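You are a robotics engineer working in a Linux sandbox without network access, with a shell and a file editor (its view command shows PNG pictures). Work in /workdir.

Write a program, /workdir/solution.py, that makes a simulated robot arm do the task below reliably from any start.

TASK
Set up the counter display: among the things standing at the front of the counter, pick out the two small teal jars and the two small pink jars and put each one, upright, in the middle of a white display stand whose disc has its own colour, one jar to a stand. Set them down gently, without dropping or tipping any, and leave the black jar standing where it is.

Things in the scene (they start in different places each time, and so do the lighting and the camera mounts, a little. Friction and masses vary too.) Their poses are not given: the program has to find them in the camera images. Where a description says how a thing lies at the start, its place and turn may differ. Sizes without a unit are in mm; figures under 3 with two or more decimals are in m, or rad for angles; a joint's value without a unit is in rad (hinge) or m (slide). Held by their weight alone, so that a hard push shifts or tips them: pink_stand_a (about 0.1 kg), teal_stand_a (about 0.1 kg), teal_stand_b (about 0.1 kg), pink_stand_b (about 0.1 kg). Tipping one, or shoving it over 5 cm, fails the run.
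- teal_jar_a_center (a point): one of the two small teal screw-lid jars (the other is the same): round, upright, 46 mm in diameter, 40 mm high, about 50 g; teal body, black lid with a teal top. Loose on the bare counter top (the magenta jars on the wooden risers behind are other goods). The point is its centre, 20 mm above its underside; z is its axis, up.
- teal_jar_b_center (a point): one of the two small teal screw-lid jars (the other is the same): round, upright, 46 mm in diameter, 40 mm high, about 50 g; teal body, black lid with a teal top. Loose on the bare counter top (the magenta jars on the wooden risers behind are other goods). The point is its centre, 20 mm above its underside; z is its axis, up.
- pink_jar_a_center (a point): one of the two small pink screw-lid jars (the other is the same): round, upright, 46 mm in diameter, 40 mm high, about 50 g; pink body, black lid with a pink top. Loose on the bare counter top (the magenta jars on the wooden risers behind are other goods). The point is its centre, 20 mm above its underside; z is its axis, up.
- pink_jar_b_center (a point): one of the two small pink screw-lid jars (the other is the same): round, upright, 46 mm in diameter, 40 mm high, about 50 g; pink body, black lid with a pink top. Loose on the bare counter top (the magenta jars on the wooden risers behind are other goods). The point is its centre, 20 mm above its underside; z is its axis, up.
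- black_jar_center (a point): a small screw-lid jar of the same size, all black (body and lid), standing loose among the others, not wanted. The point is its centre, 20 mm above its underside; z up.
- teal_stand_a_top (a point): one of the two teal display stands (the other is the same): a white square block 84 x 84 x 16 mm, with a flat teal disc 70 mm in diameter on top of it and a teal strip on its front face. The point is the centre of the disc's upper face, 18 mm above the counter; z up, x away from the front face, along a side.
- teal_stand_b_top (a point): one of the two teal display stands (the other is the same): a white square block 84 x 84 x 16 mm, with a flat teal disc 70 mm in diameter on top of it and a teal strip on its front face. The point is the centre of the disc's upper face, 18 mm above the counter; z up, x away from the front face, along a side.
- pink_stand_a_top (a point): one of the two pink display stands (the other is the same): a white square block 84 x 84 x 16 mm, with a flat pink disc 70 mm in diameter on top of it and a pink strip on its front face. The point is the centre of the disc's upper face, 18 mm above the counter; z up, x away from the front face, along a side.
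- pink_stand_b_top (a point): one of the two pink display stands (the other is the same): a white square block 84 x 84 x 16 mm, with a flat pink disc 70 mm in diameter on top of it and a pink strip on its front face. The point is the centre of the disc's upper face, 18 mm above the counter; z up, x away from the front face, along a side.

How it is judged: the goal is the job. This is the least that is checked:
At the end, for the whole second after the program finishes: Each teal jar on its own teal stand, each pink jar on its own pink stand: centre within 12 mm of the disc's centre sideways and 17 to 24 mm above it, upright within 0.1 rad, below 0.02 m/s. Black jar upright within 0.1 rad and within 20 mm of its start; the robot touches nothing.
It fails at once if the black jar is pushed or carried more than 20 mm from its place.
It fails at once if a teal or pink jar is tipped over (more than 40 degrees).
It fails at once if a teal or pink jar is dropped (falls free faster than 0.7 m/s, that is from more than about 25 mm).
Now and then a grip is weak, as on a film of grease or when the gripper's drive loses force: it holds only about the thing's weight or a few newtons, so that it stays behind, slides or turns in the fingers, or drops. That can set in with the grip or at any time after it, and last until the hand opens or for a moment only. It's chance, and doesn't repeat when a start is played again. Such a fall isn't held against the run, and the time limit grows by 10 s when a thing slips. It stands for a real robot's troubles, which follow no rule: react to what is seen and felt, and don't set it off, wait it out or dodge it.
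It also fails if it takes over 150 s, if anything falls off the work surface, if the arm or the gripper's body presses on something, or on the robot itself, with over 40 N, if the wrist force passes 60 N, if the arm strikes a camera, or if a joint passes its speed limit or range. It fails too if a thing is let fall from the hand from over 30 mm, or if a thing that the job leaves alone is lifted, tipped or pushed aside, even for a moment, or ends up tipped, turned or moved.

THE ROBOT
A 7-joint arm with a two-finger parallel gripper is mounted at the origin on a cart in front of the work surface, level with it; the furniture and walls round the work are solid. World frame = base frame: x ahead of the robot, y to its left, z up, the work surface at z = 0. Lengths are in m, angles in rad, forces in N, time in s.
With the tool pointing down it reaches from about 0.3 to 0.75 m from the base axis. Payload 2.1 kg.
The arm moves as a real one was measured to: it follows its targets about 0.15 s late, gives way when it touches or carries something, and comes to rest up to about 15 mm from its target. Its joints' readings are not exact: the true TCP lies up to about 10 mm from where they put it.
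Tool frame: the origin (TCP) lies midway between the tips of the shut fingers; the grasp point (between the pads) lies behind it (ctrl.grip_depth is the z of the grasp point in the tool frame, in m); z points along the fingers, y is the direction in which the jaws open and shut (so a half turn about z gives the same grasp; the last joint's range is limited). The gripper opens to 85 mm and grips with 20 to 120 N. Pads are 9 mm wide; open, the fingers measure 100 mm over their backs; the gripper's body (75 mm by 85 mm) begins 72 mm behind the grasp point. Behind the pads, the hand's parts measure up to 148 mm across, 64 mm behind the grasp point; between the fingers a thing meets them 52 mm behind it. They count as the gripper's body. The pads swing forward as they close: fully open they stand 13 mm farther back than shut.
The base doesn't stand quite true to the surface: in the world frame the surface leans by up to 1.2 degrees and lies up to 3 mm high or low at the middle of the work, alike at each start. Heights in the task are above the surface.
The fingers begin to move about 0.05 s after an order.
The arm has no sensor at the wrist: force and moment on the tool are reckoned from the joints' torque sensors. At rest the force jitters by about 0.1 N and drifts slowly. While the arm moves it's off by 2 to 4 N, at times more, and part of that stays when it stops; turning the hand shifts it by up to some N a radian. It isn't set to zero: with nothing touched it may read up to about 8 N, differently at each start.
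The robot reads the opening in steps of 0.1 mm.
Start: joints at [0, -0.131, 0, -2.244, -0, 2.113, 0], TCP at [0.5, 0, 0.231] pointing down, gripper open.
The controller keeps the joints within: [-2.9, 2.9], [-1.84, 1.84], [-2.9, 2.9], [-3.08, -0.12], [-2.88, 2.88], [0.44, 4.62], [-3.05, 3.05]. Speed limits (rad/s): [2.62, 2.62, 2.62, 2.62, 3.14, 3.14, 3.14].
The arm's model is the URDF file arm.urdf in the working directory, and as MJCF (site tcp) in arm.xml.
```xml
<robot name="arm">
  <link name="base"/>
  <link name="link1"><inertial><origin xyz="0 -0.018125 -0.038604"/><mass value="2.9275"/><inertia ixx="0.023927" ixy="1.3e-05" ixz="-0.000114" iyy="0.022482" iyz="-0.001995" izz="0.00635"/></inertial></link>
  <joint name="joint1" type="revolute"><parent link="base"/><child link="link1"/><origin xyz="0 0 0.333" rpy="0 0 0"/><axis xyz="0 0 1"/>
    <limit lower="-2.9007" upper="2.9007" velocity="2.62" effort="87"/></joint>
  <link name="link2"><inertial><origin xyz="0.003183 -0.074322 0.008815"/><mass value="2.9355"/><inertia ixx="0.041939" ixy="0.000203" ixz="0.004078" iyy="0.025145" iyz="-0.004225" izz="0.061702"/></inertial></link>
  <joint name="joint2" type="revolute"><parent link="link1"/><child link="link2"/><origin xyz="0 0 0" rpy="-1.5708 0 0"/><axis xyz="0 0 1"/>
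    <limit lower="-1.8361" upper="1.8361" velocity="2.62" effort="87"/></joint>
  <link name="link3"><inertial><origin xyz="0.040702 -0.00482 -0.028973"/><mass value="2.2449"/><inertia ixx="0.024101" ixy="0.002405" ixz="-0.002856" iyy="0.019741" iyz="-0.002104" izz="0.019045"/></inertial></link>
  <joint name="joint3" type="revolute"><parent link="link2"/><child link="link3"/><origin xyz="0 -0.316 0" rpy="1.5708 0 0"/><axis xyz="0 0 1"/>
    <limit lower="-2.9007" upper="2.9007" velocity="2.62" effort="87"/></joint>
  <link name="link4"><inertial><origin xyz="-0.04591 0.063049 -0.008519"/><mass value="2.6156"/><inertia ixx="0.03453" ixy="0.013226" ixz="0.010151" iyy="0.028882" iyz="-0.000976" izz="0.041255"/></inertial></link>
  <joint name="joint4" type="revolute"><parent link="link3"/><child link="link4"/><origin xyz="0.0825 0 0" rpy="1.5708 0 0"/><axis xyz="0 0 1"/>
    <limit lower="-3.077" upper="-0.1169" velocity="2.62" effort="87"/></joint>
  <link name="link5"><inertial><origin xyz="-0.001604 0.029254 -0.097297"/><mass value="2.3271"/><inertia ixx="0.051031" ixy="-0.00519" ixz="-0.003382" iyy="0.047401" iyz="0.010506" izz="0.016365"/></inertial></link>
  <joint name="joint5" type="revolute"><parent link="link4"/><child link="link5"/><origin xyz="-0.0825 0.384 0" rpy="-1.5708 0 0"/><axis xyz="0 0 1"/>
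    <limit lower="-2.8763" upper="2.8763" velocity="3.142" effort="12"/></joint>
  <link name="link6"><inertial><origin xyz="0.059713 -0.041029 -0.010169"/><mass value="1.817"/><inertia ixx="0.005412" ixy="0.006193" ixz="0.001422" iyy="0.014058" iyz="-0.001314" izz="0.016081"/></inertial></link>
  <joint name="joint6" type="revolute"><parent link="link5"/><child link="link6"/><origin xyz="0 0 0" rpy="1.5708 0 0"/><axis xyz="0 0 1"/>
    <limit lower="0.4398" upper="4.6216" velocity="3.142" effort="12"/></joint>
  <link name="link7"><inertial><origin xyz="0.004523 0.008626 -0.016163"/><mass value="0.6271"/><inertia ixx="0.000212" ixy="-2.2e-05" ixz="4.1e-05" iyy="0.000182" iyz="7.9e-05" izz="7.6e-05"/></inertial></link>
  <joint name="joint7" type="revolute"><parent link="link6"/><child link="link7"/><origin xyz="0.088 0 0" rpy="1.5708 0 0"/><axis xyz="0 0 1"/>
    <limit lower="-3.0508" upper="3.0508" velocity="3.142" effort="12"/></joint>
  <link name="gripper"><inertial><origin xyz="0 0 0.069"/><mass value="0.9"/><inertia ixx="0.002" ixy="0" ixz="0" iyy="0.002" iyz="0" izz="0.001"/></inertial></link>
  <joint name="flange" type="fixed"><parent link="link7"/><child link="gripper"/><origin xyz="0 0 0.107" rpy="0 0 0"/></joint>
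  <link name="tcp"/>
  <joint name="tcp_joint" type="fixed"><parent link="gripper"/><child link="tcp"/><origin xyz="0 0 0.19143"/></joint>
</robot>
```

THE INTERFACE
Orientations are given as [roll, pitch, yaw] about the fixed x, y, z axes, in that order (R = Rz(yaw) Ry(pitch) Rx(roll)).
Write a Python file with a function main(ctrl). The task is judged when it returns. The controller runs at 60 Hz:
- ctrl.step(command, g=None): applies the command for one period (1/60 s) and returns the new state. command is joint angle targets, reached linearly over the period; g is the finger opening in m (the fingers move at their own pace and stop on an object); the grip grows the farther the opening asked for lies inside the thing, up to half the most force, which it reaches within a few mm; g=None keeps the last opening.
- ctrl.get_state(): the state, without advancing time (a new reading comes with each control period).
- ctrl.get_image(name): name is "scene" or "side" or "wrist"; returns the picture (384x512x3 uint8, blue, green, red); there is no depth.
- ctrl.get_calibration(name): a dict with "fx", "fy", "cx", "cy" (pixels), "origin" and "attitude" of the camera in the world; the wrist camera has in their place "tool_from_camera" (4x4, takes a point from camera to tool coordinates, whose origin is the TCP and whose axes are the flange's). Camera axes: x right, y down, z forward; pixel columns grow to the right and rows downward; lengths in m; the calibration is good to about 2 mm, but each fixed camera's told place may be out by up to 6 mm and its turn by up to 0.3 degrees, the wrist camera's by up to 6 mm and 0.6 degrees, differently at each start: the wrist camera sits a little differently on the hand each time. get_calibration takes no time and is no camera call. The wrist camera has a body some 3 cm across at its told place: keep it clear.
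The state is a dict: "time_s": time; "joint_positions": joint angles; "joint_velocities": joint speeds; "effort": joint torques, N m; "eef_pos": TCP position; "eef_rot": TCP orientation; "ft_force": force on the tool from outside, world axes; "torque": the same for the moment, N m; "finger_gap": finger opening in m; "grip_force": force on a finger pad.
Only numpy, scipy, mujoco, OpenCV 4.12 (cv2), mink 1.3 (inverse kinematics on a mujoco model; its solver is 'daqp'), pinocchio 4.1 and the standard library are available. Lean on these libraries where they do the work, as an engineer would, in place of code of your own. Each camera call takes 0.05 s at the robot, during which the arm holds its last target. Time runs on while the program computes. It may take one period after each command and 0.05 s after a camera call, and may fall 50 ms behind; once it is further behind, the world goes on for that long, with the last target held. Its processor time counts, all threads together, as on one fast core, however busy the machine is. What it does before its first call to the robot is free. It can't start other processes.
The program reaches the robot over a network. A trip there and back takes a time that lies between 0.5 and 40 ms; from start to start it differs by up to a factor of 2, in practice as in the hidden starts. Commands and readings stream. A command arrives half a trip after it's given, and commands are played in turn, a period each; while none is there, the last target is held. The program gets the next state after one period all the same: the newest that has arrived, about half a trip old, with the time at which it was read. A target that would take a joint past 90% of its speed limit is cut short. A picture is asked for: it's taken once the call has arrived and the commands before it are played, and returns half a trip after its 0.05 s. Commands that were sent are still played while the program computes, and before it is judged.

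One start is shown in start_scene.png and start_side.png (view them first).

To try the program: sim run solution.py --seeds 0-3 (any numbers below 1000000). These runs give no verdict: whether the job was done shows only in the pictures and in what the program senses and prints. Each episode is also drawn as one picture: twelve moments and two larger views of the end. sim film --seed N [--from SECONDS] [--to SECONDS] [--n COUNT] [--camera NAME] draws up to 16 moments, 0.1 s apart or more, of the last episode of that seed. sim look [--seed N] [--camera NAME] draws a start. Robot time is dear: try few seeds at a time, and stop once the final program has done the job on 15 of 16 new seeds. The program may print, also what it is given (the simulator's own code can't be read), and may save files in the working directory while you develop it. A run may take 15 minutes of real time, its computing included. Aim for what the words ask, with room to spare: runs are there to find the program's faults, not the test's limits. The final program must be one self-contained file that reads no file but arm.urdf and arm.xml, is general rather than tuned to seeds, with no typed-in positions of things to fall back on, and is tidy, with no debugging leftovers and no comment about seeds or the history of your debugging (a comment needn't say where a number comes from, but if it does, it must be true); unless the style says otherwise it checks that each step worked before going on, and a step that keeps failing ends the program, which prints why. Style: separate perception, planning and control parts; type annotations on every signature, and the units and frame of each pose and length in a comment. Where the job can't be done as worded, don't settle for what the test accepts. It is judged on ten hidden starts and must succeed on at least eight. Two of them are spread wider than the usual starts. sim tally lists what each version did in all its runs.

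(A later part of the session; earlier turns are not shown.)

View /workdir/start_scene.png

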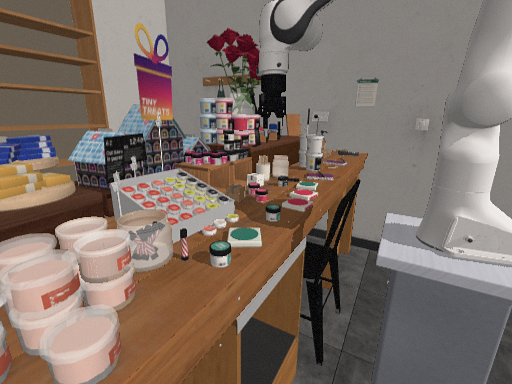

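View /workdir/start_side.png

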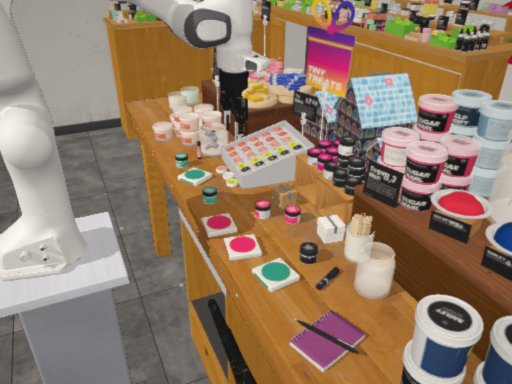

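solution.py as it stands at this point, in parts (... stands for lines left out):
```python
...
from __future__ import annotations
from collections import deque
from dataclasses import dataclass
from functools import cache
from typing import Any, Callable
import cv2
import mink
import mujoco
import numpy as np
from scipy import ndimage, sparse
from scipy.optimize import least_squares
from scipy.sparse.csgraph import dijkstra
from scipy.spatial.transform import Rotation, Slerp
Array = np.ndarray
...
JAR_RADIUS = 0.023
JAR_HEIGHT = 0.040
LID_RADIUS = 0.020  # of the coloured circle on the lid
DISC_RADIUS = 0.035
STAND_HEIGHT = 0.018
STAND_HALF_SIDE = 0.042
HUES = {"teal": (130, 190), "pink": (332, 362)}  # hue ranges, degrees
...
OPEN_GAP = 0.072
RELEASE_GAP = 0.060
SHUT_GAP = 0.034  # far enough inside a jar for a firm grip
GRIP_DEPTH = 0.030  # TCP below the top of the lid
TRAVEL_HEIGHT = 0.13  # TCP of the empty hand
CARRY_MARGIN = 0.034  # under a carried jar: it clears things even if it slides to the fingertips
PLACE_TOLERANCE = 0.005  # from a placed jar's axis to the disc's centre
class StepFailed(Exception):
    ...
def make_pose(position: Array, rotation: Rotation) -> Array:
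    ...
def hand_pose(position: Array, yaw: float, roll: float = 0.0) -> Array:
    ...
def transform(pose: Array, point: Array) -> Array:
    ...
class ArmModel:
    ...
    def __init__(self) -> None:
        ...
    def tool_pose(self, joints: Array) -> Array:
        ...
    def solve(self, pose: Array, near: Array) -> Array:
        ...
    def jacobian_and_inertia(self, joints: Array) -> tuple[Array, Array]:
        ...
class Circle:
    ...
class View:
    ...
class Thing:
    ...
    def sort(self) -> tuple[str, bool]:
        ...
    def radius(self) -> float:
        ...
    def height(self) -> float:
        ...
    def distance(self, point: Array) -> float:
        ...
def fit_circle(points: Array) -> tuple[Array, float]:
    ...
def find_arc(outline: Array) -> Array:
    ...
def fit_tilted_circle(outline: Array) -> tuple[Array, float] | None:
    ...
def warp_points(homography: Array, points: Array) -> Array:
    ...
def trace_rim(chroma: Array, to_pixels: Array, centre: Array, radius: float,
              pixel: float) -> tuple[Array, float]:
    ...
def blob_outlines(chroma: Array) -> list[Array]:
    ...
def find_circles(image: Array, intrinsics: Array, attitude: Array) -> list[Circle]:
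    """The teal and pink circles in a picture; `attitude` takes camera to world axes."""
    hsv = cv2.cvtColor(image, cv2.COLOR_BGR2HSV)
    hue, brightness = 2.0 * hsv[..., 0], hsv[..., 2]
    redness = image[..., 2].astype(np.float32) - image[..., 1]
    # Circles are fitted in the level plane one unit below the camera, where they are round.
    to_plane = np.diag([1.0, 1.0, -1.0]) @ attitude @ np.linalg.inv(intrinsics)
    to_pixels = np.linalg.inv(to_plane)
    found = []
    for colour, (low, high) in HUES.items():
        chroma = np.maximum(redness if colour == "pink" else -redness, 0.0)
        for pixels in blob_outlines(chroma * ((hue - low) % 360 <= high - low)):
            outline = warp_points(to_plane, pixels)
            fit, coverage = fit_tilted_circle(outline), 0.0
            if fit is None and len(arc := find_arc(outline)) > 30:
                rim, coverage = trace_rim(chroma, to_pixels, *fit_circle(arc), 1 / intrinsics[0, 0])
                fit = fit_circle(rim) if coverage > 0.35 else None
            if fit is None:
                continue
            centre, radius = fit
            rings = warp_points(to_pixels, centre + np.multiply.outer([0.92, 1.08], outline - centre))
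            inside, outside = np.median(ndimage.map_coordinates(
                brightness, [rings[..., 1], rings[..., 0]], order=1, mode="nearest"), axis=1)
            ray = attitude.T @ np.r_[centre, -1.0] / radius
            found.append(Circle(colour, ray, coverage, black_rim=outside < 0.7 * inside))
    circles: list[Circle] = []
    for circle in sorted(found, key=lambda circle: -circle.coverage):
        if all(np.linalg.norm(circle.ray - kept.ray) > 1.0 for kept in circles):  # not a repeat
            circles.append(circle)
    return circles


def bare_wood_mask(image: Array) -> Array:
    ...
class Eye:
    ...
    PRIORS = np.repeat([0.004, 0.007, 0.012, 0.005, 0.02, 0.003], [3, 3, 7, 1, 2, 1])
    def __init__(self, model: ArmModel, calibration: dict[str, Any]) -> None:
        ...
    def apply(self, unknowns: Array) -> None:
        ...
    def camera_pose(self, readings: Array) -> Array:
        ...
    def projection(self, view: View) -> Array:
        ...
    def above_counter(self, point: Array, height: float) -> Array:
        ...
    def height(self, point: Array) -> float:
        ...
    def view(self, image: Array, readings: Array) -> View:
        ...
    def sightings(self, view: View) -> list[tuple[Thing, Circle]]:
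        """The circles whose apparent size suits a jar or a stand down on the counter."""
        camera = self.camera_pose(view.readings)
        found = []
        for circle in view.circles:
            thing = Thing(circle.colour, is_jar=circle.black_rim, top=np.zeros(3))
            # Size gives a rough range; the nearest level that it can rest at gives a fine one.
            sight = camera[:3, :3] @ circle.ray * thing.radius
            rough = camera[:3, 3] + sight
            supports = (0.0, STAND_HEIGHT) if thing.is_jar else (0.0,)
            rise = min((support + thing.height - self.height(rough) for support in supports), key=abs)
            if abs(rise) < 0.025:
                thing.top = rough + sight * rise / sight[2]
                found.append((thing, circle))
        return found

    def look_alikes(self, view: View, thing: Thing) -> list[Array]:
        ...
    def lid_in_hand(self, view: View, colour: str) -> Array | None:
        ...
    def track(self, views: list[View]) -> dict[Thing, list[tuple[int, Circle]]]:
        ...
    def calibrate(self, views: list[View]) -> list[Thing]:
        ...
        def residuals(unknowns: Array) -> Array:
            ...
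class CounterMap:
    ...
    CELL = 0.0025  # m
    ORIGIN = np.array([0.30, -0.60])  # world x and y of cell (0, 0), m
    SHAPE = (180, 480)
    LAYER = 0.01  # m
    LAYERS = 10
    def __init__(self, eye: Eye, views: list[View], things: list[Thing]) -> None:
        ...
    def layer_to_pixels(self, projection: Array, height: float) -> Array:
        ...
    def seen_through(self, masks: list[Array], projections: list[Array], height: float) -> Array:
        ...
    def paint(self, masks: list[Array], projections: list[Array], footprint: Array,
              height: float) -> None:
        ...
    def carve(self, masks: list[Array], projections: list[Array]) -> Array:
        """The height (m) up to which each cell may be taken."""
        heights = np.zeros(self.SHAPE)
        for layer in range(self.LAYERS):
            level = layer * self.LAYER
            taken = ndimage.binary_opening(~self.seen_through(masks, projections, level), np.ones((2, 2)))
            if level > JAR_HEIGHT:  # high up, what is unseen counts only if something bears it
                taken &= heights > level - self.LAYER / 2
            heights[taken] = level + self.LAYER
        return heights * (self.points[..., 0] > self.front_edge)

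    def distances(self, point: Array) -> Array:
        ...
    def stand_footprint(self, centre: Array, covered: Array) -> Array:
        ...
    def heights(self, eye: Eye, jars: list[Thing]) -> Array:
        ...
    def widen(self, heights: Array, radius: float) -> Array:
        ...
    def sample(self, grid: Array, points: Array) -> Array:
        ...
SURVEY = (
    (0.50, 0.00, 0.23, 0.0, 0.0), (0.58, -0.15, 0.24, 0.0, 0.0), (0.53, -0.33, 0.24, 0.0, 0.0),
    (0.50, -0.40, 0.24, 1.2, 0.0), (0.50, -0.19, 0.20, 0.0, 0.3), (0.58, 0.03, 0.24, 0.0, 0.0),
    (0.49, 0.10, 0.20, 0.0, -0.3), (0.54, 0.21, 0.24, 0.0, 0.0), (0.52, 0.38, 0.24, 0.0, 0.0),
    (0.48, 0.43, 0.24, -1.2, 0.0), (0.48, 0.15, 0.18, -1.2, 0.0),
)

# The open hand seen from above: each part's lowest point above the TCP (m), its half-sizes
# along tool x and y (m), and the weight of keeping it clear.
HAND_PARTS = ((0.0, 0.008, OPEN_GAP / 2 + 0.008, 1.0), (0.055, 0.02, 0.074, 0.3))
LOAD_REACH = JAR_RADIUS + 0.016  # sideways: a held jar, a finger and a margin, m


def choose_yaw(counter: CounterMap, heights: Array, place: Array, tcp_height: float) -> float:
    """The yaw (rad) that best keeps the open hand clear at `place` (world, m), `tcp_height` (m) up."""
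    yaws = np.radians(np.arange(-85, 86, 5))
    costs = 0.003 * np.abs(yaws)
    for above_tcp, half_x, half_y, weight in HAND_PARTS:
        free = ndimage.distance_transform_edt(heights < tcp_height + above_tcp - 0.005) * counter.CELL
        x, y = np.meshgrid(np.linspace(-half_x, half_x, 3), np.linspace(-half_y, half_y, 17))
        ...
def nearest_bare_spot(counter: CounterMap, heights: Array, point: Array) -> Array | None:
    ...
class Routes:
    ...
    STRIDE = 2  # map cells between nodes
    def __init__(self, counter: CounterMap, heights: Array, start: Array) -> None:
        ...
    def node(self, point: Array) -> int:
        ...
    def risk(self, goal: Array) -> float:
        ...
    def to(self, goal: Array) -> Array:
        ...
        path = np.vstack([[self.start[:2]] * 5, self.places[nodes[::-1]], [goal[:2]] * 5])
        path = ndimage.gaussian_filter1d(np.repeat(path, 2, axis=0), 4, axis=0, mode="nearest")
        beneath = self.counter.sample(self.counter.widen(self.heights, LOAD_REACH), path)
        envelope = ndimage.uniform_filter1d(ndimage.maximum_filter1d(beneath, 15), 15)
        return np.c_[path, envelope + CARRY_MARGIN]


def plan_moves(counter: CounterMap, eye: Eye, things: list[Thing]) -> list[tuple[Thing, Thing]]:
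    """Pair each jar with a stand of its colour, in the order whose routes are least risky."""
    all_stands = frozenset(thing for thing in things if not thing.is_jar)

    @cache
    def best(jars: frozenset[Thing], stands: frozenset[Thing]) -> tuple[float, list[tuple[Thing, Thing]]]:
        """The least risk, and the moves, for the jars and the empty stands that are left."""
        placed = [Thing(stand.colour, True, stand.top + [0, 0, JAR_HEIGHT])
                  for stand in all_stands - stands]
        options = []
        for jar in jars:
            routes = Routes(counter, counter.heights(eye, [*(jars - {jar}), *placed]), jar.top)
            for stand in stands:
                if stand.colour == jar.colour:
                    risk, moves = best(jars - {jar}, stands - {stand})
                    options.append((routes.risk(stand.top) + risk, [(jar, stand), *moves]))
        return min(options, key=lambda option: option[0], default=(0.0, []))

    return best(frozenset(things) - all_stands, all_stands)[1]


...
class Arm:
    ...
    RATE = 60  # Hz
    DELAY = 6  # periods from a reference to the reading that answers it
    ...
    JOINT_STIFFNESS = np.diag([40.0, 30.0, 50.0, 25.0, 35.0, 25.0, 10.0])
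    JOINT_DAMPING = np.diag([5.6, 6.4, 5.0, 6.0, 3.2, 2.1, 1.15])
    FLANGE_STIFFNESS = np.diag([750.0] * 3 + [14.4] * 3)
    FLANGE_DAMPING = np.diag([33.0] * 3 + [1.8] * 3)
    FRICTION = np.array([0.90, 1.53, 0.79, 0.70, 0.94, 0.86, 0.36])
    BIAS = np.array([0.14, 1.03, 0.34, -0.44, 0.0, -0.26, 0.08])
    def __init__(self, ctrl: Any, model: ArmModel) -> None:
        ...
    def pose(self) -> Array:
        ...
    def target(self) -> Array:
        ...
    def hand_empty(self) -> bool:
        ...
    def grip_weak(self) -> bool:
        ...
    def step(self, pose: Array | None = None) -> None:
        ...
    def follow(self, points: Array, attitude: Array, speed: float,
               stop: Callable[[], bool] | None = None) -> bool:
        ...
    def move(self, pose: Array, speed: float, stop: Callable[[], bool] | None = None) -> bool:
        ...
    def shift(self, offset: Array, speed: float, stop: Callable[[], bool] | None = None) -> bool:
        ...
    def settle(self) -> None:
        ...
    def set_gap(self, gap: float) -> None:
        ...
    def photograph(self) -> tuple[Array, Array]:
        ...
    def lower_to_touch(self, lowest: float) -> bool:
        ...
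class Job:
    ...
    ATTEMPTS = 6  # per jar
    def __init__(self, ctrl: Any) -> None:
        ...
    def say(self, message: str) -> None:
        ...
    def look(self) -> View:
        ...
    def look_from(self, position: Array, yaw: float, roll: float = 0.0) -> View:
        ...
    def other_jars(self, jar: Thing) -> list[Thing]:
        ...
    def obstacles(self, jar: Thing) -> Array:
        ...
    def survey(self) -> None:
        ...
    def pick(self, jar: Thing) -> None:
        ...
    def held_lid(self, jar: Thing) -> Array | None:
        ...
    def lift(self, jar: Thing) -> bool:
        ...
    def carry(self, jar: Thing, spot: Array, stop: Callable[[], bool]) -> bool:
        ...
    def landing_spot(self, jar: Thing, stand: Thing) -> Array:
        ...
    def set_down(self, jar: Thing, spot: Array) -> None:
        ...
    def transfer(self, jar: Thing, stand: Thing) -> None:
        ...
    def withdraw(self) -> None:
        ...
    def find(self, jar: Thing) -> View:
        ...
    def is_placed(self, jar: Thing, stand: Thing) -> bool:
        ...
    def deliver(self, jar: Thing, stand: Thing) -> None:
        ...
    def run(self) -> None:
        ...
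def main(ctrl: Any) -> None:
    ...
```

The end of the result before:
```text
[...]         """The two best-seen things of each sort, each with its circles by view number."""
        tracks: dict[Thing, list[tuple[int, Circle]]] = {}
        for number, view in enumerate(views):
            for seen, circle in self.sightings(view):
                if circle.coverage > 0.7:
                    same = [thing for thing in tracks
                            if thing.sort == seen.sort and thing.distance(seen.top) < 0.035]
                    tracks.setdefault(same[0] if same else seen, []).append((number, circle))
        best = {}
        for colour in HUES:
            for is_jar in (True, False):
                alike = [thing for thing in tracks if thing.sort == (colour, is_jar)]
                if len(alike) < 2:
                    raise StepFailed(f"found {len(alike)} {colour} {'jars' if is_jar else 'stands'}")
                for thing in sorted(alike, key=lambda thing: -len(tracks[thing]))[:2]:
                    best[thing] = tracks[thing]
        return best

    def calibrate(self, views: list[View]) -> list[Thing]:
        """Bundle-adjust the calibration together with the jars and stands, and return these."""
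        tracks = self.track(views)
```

```bash
cd /workdir; python3 - <<'E'
s=open('solution.py').read()
s=s.replace('''        """The height (m) up to''','''        """The height (m) up to''')
a='''            taken = ndimage.binary_opening(~self.seen_through(masks, projections, level), np.ones((2, 2)))
'''
assert a in s
s=s.replace(a,'''            hidden = ~self.seen_through(masks, projections, level)
            taken = ndimage.binary_opening(hidden, np.ones((2, 2)))
''')
s=s.replace("tuple[float, list[tuple[Thing, Thing]]]","tuple[float, list[Move]]").replace("things: list[Thing]) -> list[tuple[Thing, Thing]]","things: list[Thing]) -> list[Move]")
s=s.replace("LOAD_REACH = JAR_RADIUS + 0.016  # sideways: a held jar, a finger and a margin, m\n","LOAD_REACH = JAR_RADIUS + 0.016  # sideways: a held jar, a finger and a margin, m\n\nMove = tuple[Thing, Thing]  # a jar and the stand it goes to\n")
s=s.replace('''is_jar=circle.black_rim''','''is_jar=circle.black_rim''').replace("black_rim=outside < 0.7 * inside","black_rim=bool(outside < 0.7 * inside)")
open('solution.py','w').write(s)
E
sim run solution.py --seeds 100-103; sim run solution.py --seeds 104-107
cat > dev/ends.py <<'E'
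import sys,glob,cv2,numpy as np,os
o=[]
for s in sys.argv[1:]:
    im=cv2.imread(max(glob.glob(f'pics/film_*_{s}.png'),key=os.path.getmtime));e=cv2.resize(im[775:1105,710:1110],None,fx=1.25,fy=1.25);cv2.putText(e,s,(5,400),0,1,(255,255,255),2);o.append(e)
cv2.imwrite('dev/m.png',np.vstack([np.hstack(o[i:i+4]) for i in range(0,len(o),4)]))
E
python3 dev/ends.py $(seq 100 107)
```

View /workdir/dev/m.png

```text
seed 100: ran (87.86 s, 1.63 s of it while the program computed)
  peaks (forces smoothed over 0.04 s; joint_speed as a share of its limit): {'wrist_N': 11.93, 'joint_speed': 0.53}
  printed:
      27.2 s  pink jar: weak grip while carrying, setting it down
      31.7 s  pink jar is 1.6 mm from the middle of its stand
      39.6 s  teal jar: weak grip while carrying, setting it down
      43.9 s  teal jar is 378.7 mm from the middle of its stand
      55.5 s  teal jar is 1.5 mm from the middle of its stand
      69.7 s  pink jar is 0.9 mm from the middle of its stand
      81.6 s  teal jar is 0.7 mm from the middle of its stand
      83.2 s  pink jar is 1.6 mm from the middle of its stand
      85.0 s  teal jar is 1.6 mm from the middle of its stand
      86.5 s  pink jar is 0.8 mm from the middle of its stand
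      86.5 s  all four jars are on their stands
seed 101: ran (69.91 s, 1.71 s of it while the program computed)
  peaks (forces smoothed over 0.04 s; joint_speed as a share of its limit): {'wrist_N': 9.57, 'joint_speed': 0.69}
  printed:
      30.7 s  teal jar is 1.1 mm from the middle of its stand
      41.0 s  pink jar is 1.2 mm from the middle of its stand
      53.6 s  pink jar is 1.2 mm from the middle of its stand
      64.1 s  teal jar is 0.9 mm from the middle of its stand
      65.4 s  pink jar is 1.2 mm from the middle of its stand
      67.2 s  teal jar is 1.0 mm from the middle of its stand
      68.6 s  pink jar is 1.2 mm from the middle of its stand
      68.6 s  all four jars are on their stands
seed 102: ran (66.21 s, 1.82 s of it while the program computed)
  peaks (forces smoothed over 0.04 s; joint_speed as a share of its limit): {'wrist_N': 8.81, 'joint_speed': 0.76}
  printed:
      27.4 s  pink jar is 0.5 mm from the middle of its stand
      37.5 s  teal jar is 1.1 mm from the middle of its stand
      48.9 s  teal jar is 1.3 mm from the middle of its stand
      59.5 s  pink jar is 1.6 mm from the middle of its stand
      62.2 s  pink jar is 0.5 mm from the middle of its stand
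      63.6 s  teal jar is 1.1 mm from the middle of its stand
      64.9 s  teal jar is 1.2 mm from the middle of its stand
      64.9 s  all four jars are on their stands
seed 103: ran (72.98 s, 1.82 s of it while the program computed)
  peaks (forces smoothed over 0.04 s; joint_speed as a share of its limit): {'wrist_N': 9.93, 'joint_speed': 0.7}
  printed:
      27.9 s  teal jar is 1.1 mm from the middle of its stand
      39.3 s  pink jar is 1.8 mm from the middle of its stand
      49.9 s  pink jar is 0.5 mm from the middle of its stand
      54.1 s  teal jar: weak grip while lifting, putting it back
      56.3 s  teal jar is 258.7 mm from the middle of its stand
      66.6 s  teal jar is 1.0 mm from the middle of its stand
      69.1 s  teal jar is 1.0 mm from the middle of its stand
      70.4 s  pink jar is 1.8 mm from the middle of its stand
      71.7 s  pink jar is 0.4 mm from the middle of its stand
      71.7 s  all four jars are on their stands
seed 100 drawn, picture: /workdir/pics/film_19_100.png
seed 101 drawn, picture: /workdir/pics/film_19_101.png
seed 102 drawn, picture: /workdir/pics/film_19_102.png
seed 103 drawn, picture: /workdir/pics/film_19_103.png
4 run
seed 104: ran (70.55 s, 1.72 s of it while the program computed)
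  peaks (forces smoothed over 0.04 s; joint_speed as a share of its limit): {'wrist_N': 8.81, 'joint_speed': 0.73}
  printed:
      29.2 s  pink jar is 0.8 mm from the middle of its stand
      39.2 s  teal jar is 0.3 mm from the middle of its stand
      52.9 s  pink jar is 0.7 mm from the middle of its stand
      64.9 s  teal jar is 0.8 mm from the middle of its stand
      66.7 s  pink jar is 0.8 mm from the middle of its stand
      68.0 s  pink jar is 0.7 mm from the middle of its stand
      69.2 s  teal jar is 0.4 mm from the middle of its stand
      69.2 s  all four jars are on their stands
seed 105: ran (73.87 s, 1.7 s of it while the program computed)
  peaks (forces smoothed over 0.04 s; joint_speed as a share of its limit): {'wrist_N': 9.55, 'joint_speed': 0.67}
  printed:
      27.9 s  teal jar is 0.6 mm from the middle of its stand
      41.5 s  pink jar is 0.7 mm from the middle of its stand
      57.6 s  pink jar is 1.0 mm from the middle of its stand
      68.4 s  teal jar is 0.9 mm from the middle of its stand
      69.8 s  teal jar is 0.6 mm from the middle of its stand
      71.2 s  pink jar is 0.9 mm from the middle of its stand
      72.6 s  pink jar is 0.8 mm from the middle of its stand
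      72.6 s  all four jars are on their stands
seed 106: ran (66.75 s, 1.74 s of it while the program computed)
  peaks (forces smoothed over 0.04 s; joint_speed as a share of its limit): {'wrist_N': 9.91, 'joint_speed': 0.65}
  printed:
      29.5 s  teal jar is 0.8 mm from the middle of its stand
      39.7 s  teal jar is 0.5 mm from the middle of its stand
      51.1 s  pink jar is 0.8 mm from the middle of its stand
      61.1 s  pink jar is 0.4 mm from the middle of its stand
      62.6 s  pink jar is 0.8 mm from the middle of its stand
      63.9 s  teal jar is 0.5 mm from the middle of its stand
      65.4 s  teal jar is 0.7 mm from the middle of its stand
      65.4 s  all four jars are on their stands
seed 107: ran (73.65 s, 1.77 s of it while the program computed)
  peaks (forces smoothed over 0.04 s; joint_speed as a share of its limit): {'wrist_N': 10.11, 'joint_speed': 0.66}
  printed:
      28.5 s  teal jar is 0.6 mm from the middle of its stand
      41.3 s  pink jar is 0.2 mm from the middle of its stand
      52.9 s  pink jar is 0.8 mm from the middle of its stand
      68.2 s  teal jar is 0.9 mm from the middle of its stand
      69.5 s  pink jar is 0.2 mm from the middle of its stand
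      70.8 s  teal jar is 0.6 mm from the middle of its stand
      72.3 s  pink jar is 0.9 mm from the middle of its stand
      72.3 s  all four jars are on their stands
seed 104 drawn, picture: /workdir/pics/film_23_104.png
seed 105 drawn, picture: /workdir/pics/film_23_105.png
seed 106 drawn, picture: /workdir/pics/film_23_106.png
seed 107 drawn, picture: /workdir/pics/film_23_107.png
4 run
```

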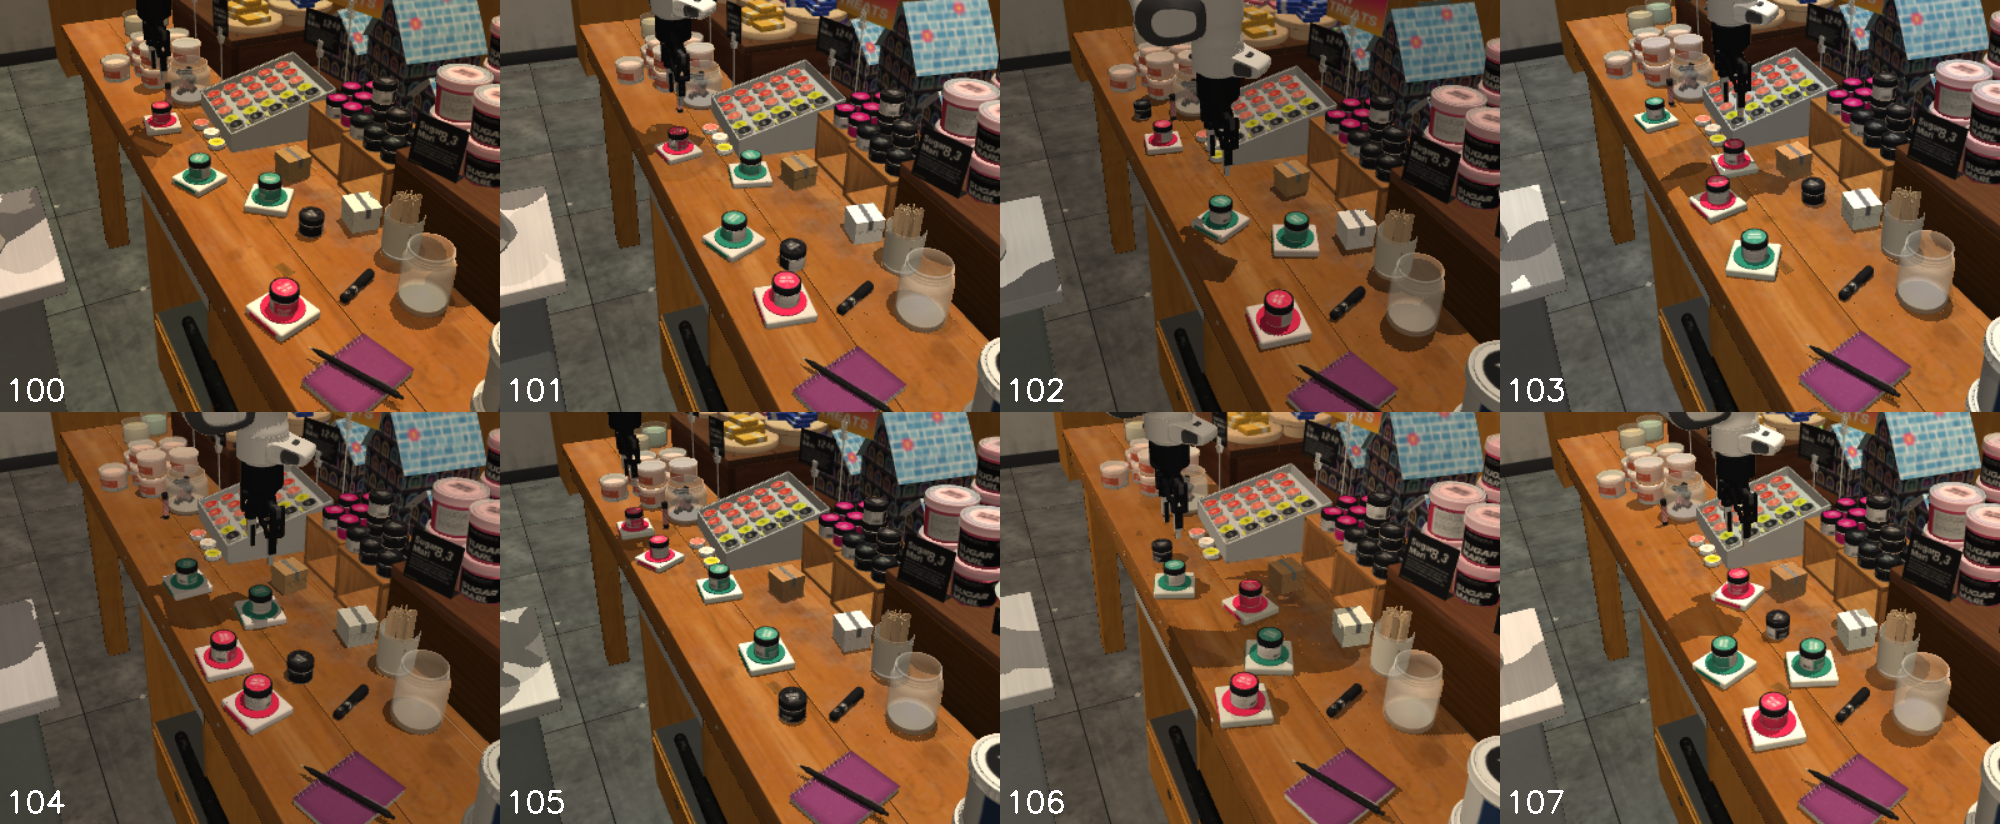

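```bash
cd /workdir; sim run solution.py --seeds 108-111 | grep -v drawn; sim run solution.py --seeds 112-115 | grep -v drawn; python3 dev/ends.py $(seq 108 115); sim film --seed 100 --n 2 --camera side
```

View /workdir/dev/m.png

```text
seed 108: ran (65.47 s, 1.72 s of it while the program computed)
  peaks (forces smoothed over 0.04 s; joint_speed as a share of its limit): {'wrist_N': 9.75, 'joint_speed': 0.71}
  printed:
      28.0 s  teal jar is 0.5 mm from the middle of its stand
      39.1 s  teal jar is 1.2 mm from the middle of its stand
      49.9 s  pink jar is 1.3 mm from the middle of its stand
      59.4 s  pink jar is 0.8 mm from the middle of its stand
      61.5 s  teal jar is 0.5 mm from the middle of its stand
      62.9 s  teal jar is 1.1 mm from the middle of its stand
      64.2 s  pink jar is 1.3 mm from the middle of its stand
      64.2 s  all four jars are on their stands
seed 109: ran (71.5 s, 1.74 s of it while the program computed)
  peaks (forces smoothed over 0.04 s; joint_speed as a share of its limit): {'wrist_N': 10.63, 'joint_speed': 0.53}
  printed:
      28.5 s  pink jar is 0.6 mm from the middle of its stand
      42.5 s  pink jar is 0.8 mm from the middle of its stand
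      54.5 s  teal jar is 0.2 mm from the middle of its stand
      64.7 s  teal jar is 1.3 mm from the middle of its stand
      66.6 s  pink jar is 0.6 mm from the middle of its stand
      67.8 s  pink jar is 0.8 mm from the middle of its stand
      70.2 s  teal jar is 0.3 mm from the middle of its stand
      70.2 s  all four jars are on their stands
seed 110: ran (71.23 s, 1.64 s of it while the program computed)
  peaks (forces smoothed over 0.04 s; joint_speed as a share of its limit): {'wrist_N': 9.07, 'joint_speed': 0.6}
  printed:
      29.2 s  pink jar is 0.4 mm from the middle of its stand
      33.8 s  pink jar: weak grip while lifting, putting it back
      36.0 s  pink jar is 120.7 mm from the middle of its stand
      45.4 s  pink jar is 0.7 mm from the middle of its stand
      56.0 s  teal jar is 0.9 mm from the middle of its stand
      65.8 s  teal jar is 0.1 mm from the middle of its stand
      67.0 s  teal jar is 0.9 mm from the middle of its stand
      68.5 s  pink jar is 0.7 mm from the middle of its stand
      69.9 s  pink jar is 0.4 mm from the middle of its stand
      69.9 s  all four jars are on their stands
seed 111: ran (72.19 s, 1.62 s of it while the program computed)
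  peaks (forces smoothed over 0.04 s; joint_speed as a share of its limit): {'wrist_N': 9.79, 'joint_speed': 0.63}
  printed:
      31.7 s  pink jar is 0.8 mm from the middle of its stand
      42.9 s  teal jar is 0.7 mm from the middle of its stand
      55.7 s  pink jar is 1.2 mm from the middle of its stand
      67.0 s  teal jar is 0.3 mm from the middle of its stand
      68.4 s  pink jar is 1.3 mm from the middle of its stand
      69.7 s  teal jar is 0.6 mm from the middle of its stand
      70.9 s  pink jar is 0.8 mm from the middle of its stand
      70.9 s  all four jars are on their stands
4 run
seed 112: ran (81.92 s, 1.73 s of it while the program computed)
  peaks (forces smoothed over 0.04 s; joint_speed as a share of its limit): {'wrist_N': 9.32, 'joint_speed': 0.61}
  printed:
      25.4 s  pink jar: weak grip while carrying, setting it down
      29.7 s  pink jar is 0.9 mm from the middle of its stand
      34.3 s  teal jar: weak grip while lifting, putting it back
      36.6 s  teal jar is 203.2 mm from the middle of its stand
      41.0 s  teal jar: weak grip while carrying, setting it down
      45.0 s  teal jar is 196.5 mm from the middle of its stand
      55.1 s  teal jar is 1.1 mm from the middle of its stand
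      65.4 s  pink jar is 0.5 mm from the middle of its stand
      76.2 s  teal jar is 0.5 mm from the middle of its stand
      77.5 s  pink jar is 0.5 mm from the middle of its stand
      79.4 s  teal jar is 1.1 mm from the middle of its stand
      80.6 s  pink jar is 0.9 mm from the middle of its stand
      80.6 s  all four jars are on their stands
seed 113: ran (66.83 s, 1.69 s of it while the program computed)
  peaks (forces smoothed over 0.04 s; joint_speed as a share of its limit): {'wrist_N': 9.82, 'joint_speed': 0.53}
  printed:
      27.9 s  pink jar is 0.3 mm from the middle of its stand
      38.4 s  pink jar is 0.8 mm from the middle of its stand
      49.1 s  teal jar is 0.9 mm from the middle of its stand
      61.1 s  teal jar is 0.8 mm from the middle of its stand
      62.4 s  pink jar is 0.8 mm from the middle of its stand
      64.4 s  teal jar is 0.9 mm from the middle of its stand
      65.5 s  pink jar is 0.3 mm from the middle of its stand
      65.5 s  all four jars are on their stands
seed 114: ran (66.82 s, 1.77 s of it while the program computed)
  peaks (forces smoothed over 0.04 s; joint_speed as a share of its limit): {'wrist_N': 9.52, 'joint_speed': 0.55}
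  printed:
      27.6 s  teal jar is 0.6 mm from the middle of its stand
      39.6 s  teal jar is 0.6 mm from the middle of its stand
      50.5 s  pink jar is 1.0 mm from the middle of its stand
      60.5 s  pink jar is 1.3 mm from the middle of its stand
      62.0 s  teal jar is 0.6 mm from the middle of its stand
      63.3 s  pink jar is 1.0 mm from the middle of its stand
      65.5 s  teal jar is 0.5 mm from the middle of its stand
      65.5 s  all four jars are on their stands
seed 115: ran (69.34 s, 1.69 s of it while the program computed)
  peaks (forces smoothed over 0.04 s; joint_speed as a share of its limit): {'wrist_N': 11.77, 'joint_speed': 0.69}
  printed:
      29.0 s  teal jar is 1.7 mm from the middle of its stand
      38.8 s  teal jar is 0.4 mm from the middle of its stand
      51.2 s  pink jar is 0.8 mm from the middle of its stand
      62.5 s  pink jar is 1.6 mm from the middle of its stand
      65.3 s  teal jar is 1.7 mm from the middle of its stand
      66.6 s  pink jar is 0.8 mm from the middle of its stand
      68.0 s  teal jar is 0.4 mm from the middle of its stand
      68.0 s  all four jars are on their stands
4 run
picture: /workdir/pics/part_0_100.png
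```

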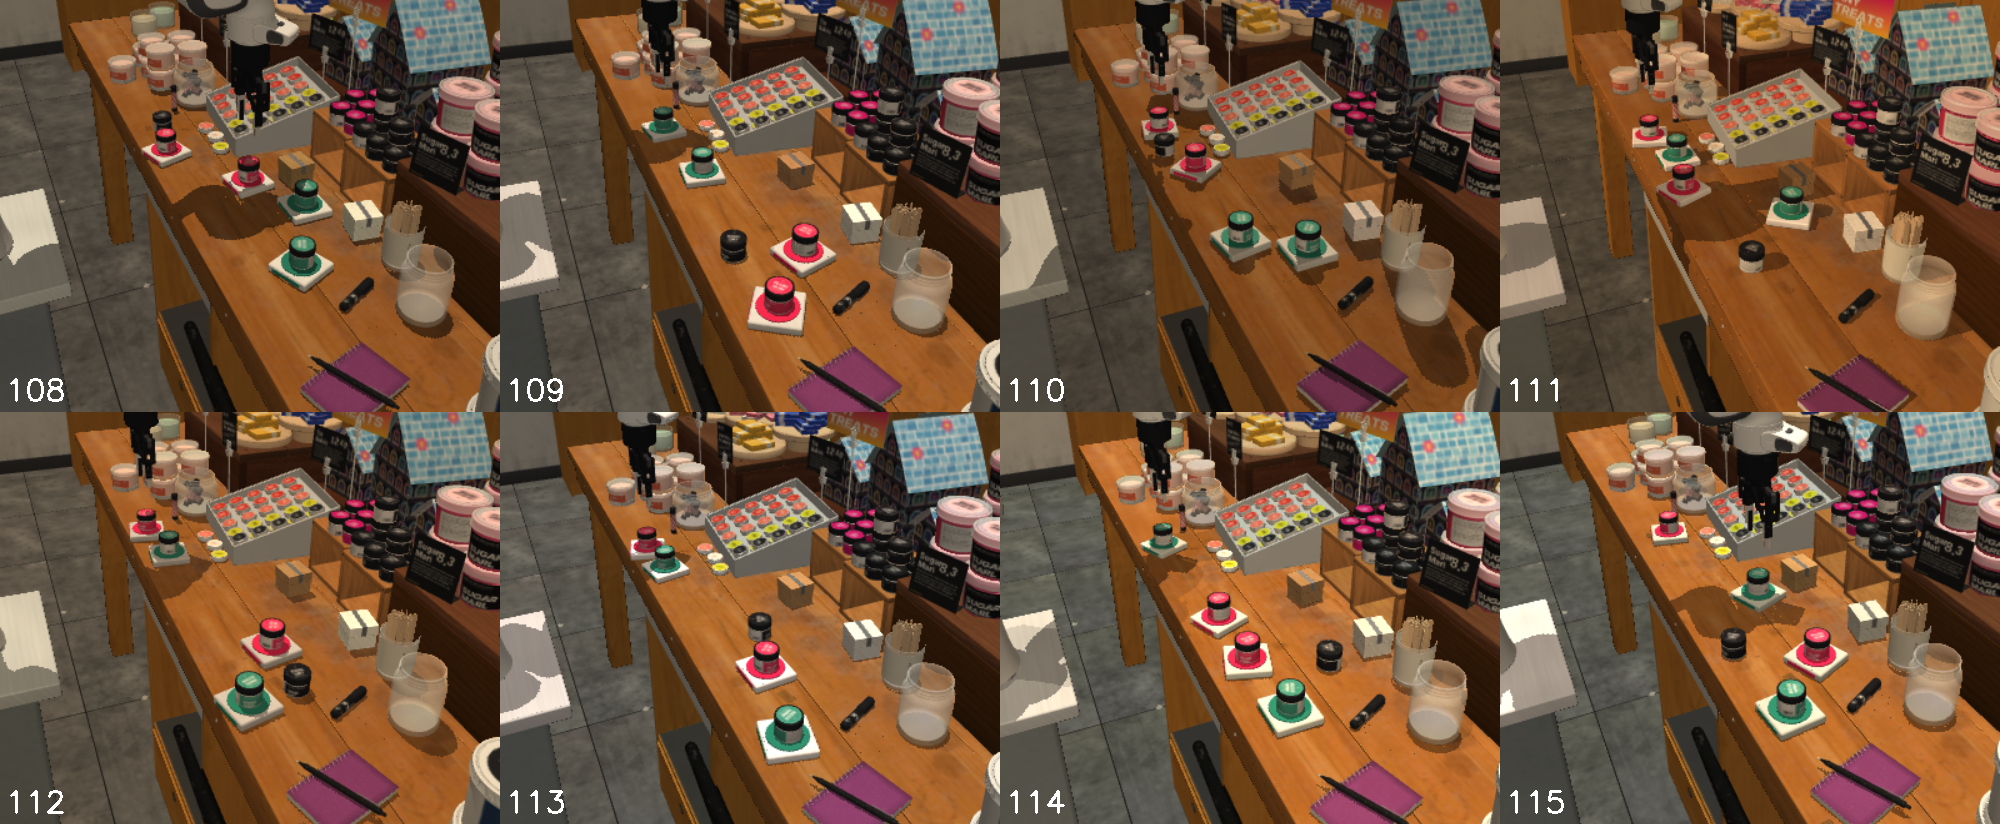

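```bash
cd /workdir; for s in $(seq 101 115); do sim film --seed $s --n 2 --camera side >/dev/null; done; python3 - <<'E'
import cv2,glob,numpy as np
o=[]
for s in range(100,116):
    im=cv2.imread(glob.glob(f'pics/part_*_{s}.png')[0]);h,w=im.shape[:2];W=round(h*4/3);a,b=im[:,:W],im[:,W:2*W]
    d=cv2.absdiff(a,b).max(2)>25;v=(a*.8).astype(np.uint8);v[d]=(v[d]*.5+np.array([127,60,0])).astype(np.uint8)
    v=cv2.resize(v[int(h*.22):int(h*.95),int(W*.2):int(W*.82)],(500,440));cv2.putText(v,str(s),(5,430),0,1,(255,255,255),2);o.append(v)
print(im.shape);cv2.imwrite('dev/m.png',np.vstack([np.hstack(o[i:i+4]) for i in range(0,16,4)]))
E
sim tally; grep -n -i "dbg\|seed\|pickle" solution.py; wc -l solution.py
```

View /workdir/dev/m.png

```text
(450, 1200, 3)
version 1, dev/probe0.py: 1 runs, on seeds 1; peak wrist force 0 N, highest fall 0 mm, largest shift of a thing to be left alone 0 mm
version 2, dev/probe1.py: 2 runs, on seeds 2-3; peak wrist force 1 N, highest fall 0 mm, largest shift of a thing to be left alone 0 mm
version 3, dev/probe2.py: 3 runs, on seeds 4-6; peak wrist force 2 N, highest fall 0 mm, largest shift of a thing to be left alone 0 mm
version 4, dev/run.py: 2 runs, on seeds 0-1; peak wrist force 9 N, highest fall 0 mm, largest shift of a thing to be left alone 0 mm
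version 5, dev/run.py: 4 runs, on seeds 7-10; peak wrist force 10 N, highest fall 0 mm, largest shift of a thing to be left alone 0 mm
version 6, dev/run_inj.py: 1 runs, on seeds 9; peak wrist force 10 N, highest fall 10 mm, largest shift of a thing to be left alone 0 mm
version 7, dev/run_inj.py: 1 runs, on seeds 10; peak wrist force 9 N, highest fall 50 mm, largest shift of a thing to be left alone 0 mm
version 8, dev/run_inj.py: 1 runs, on seeds 8; peak wrist force 8 N, highest fall 26 mm, largest shift of a thing to be left alone 0 mm
version 9, solution.py as it stands: 16 runs, on seeds 100-115; peak wrist force 12 N, highest fall 0 mm, largest shift of a thing to be left alone 0 mm
961 solution.py
```

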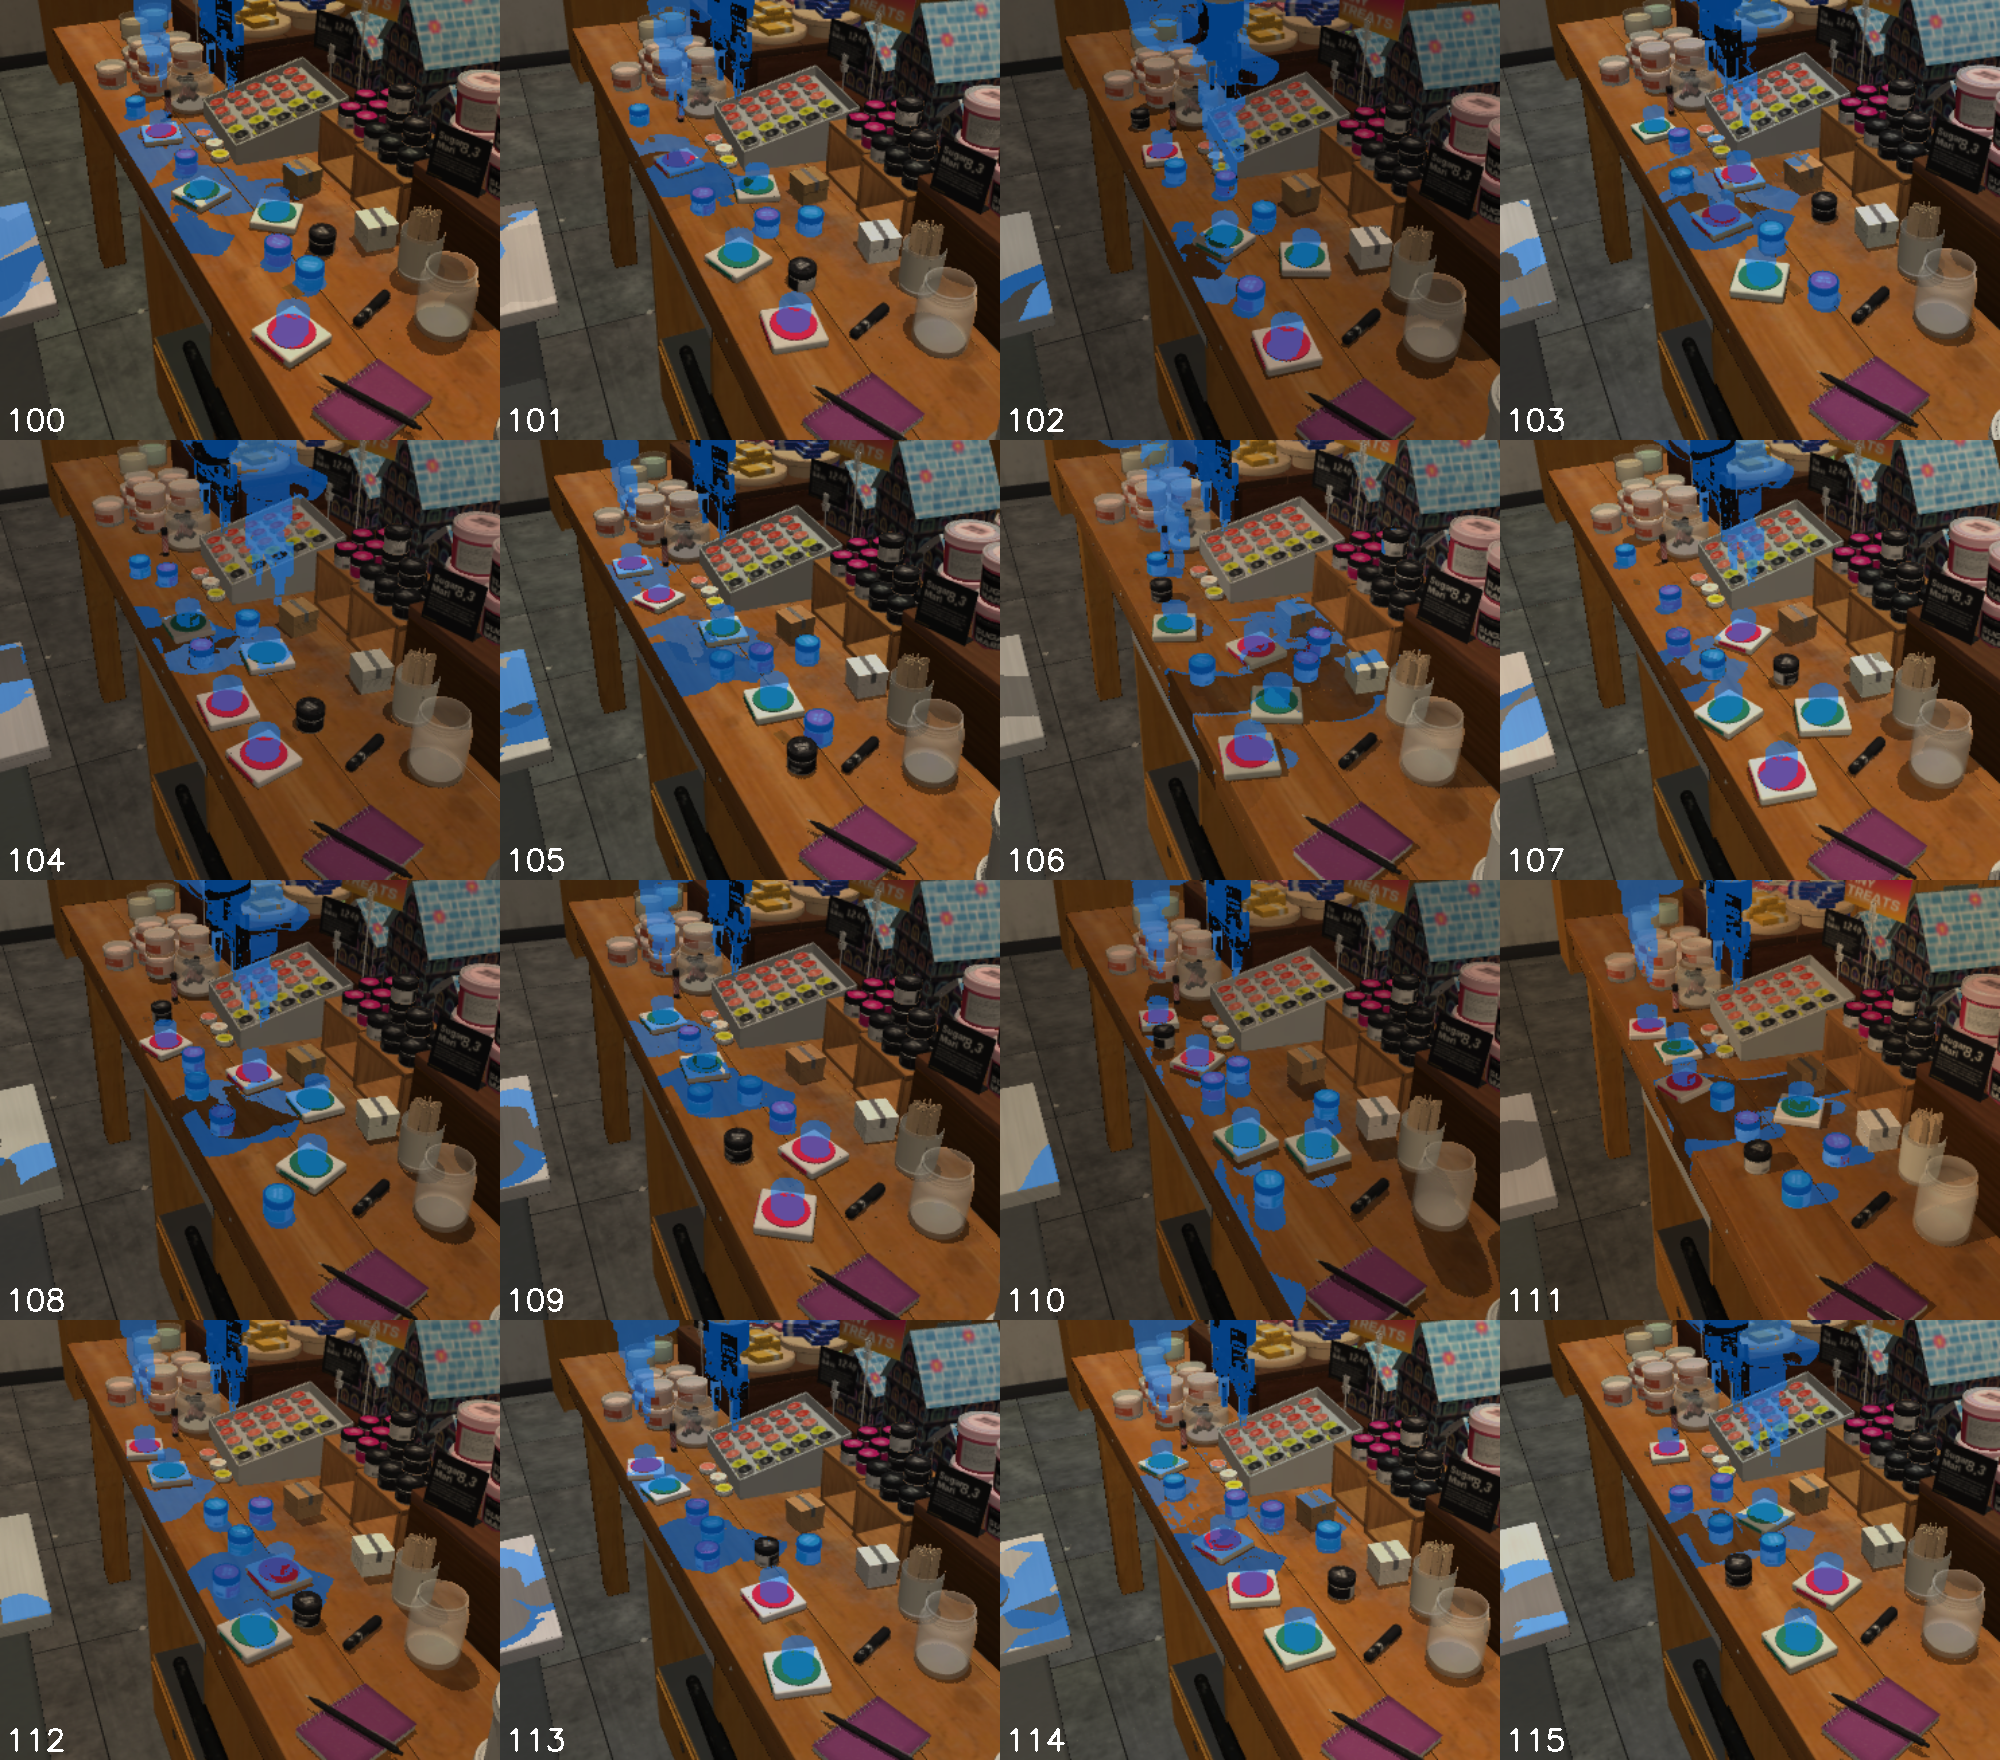

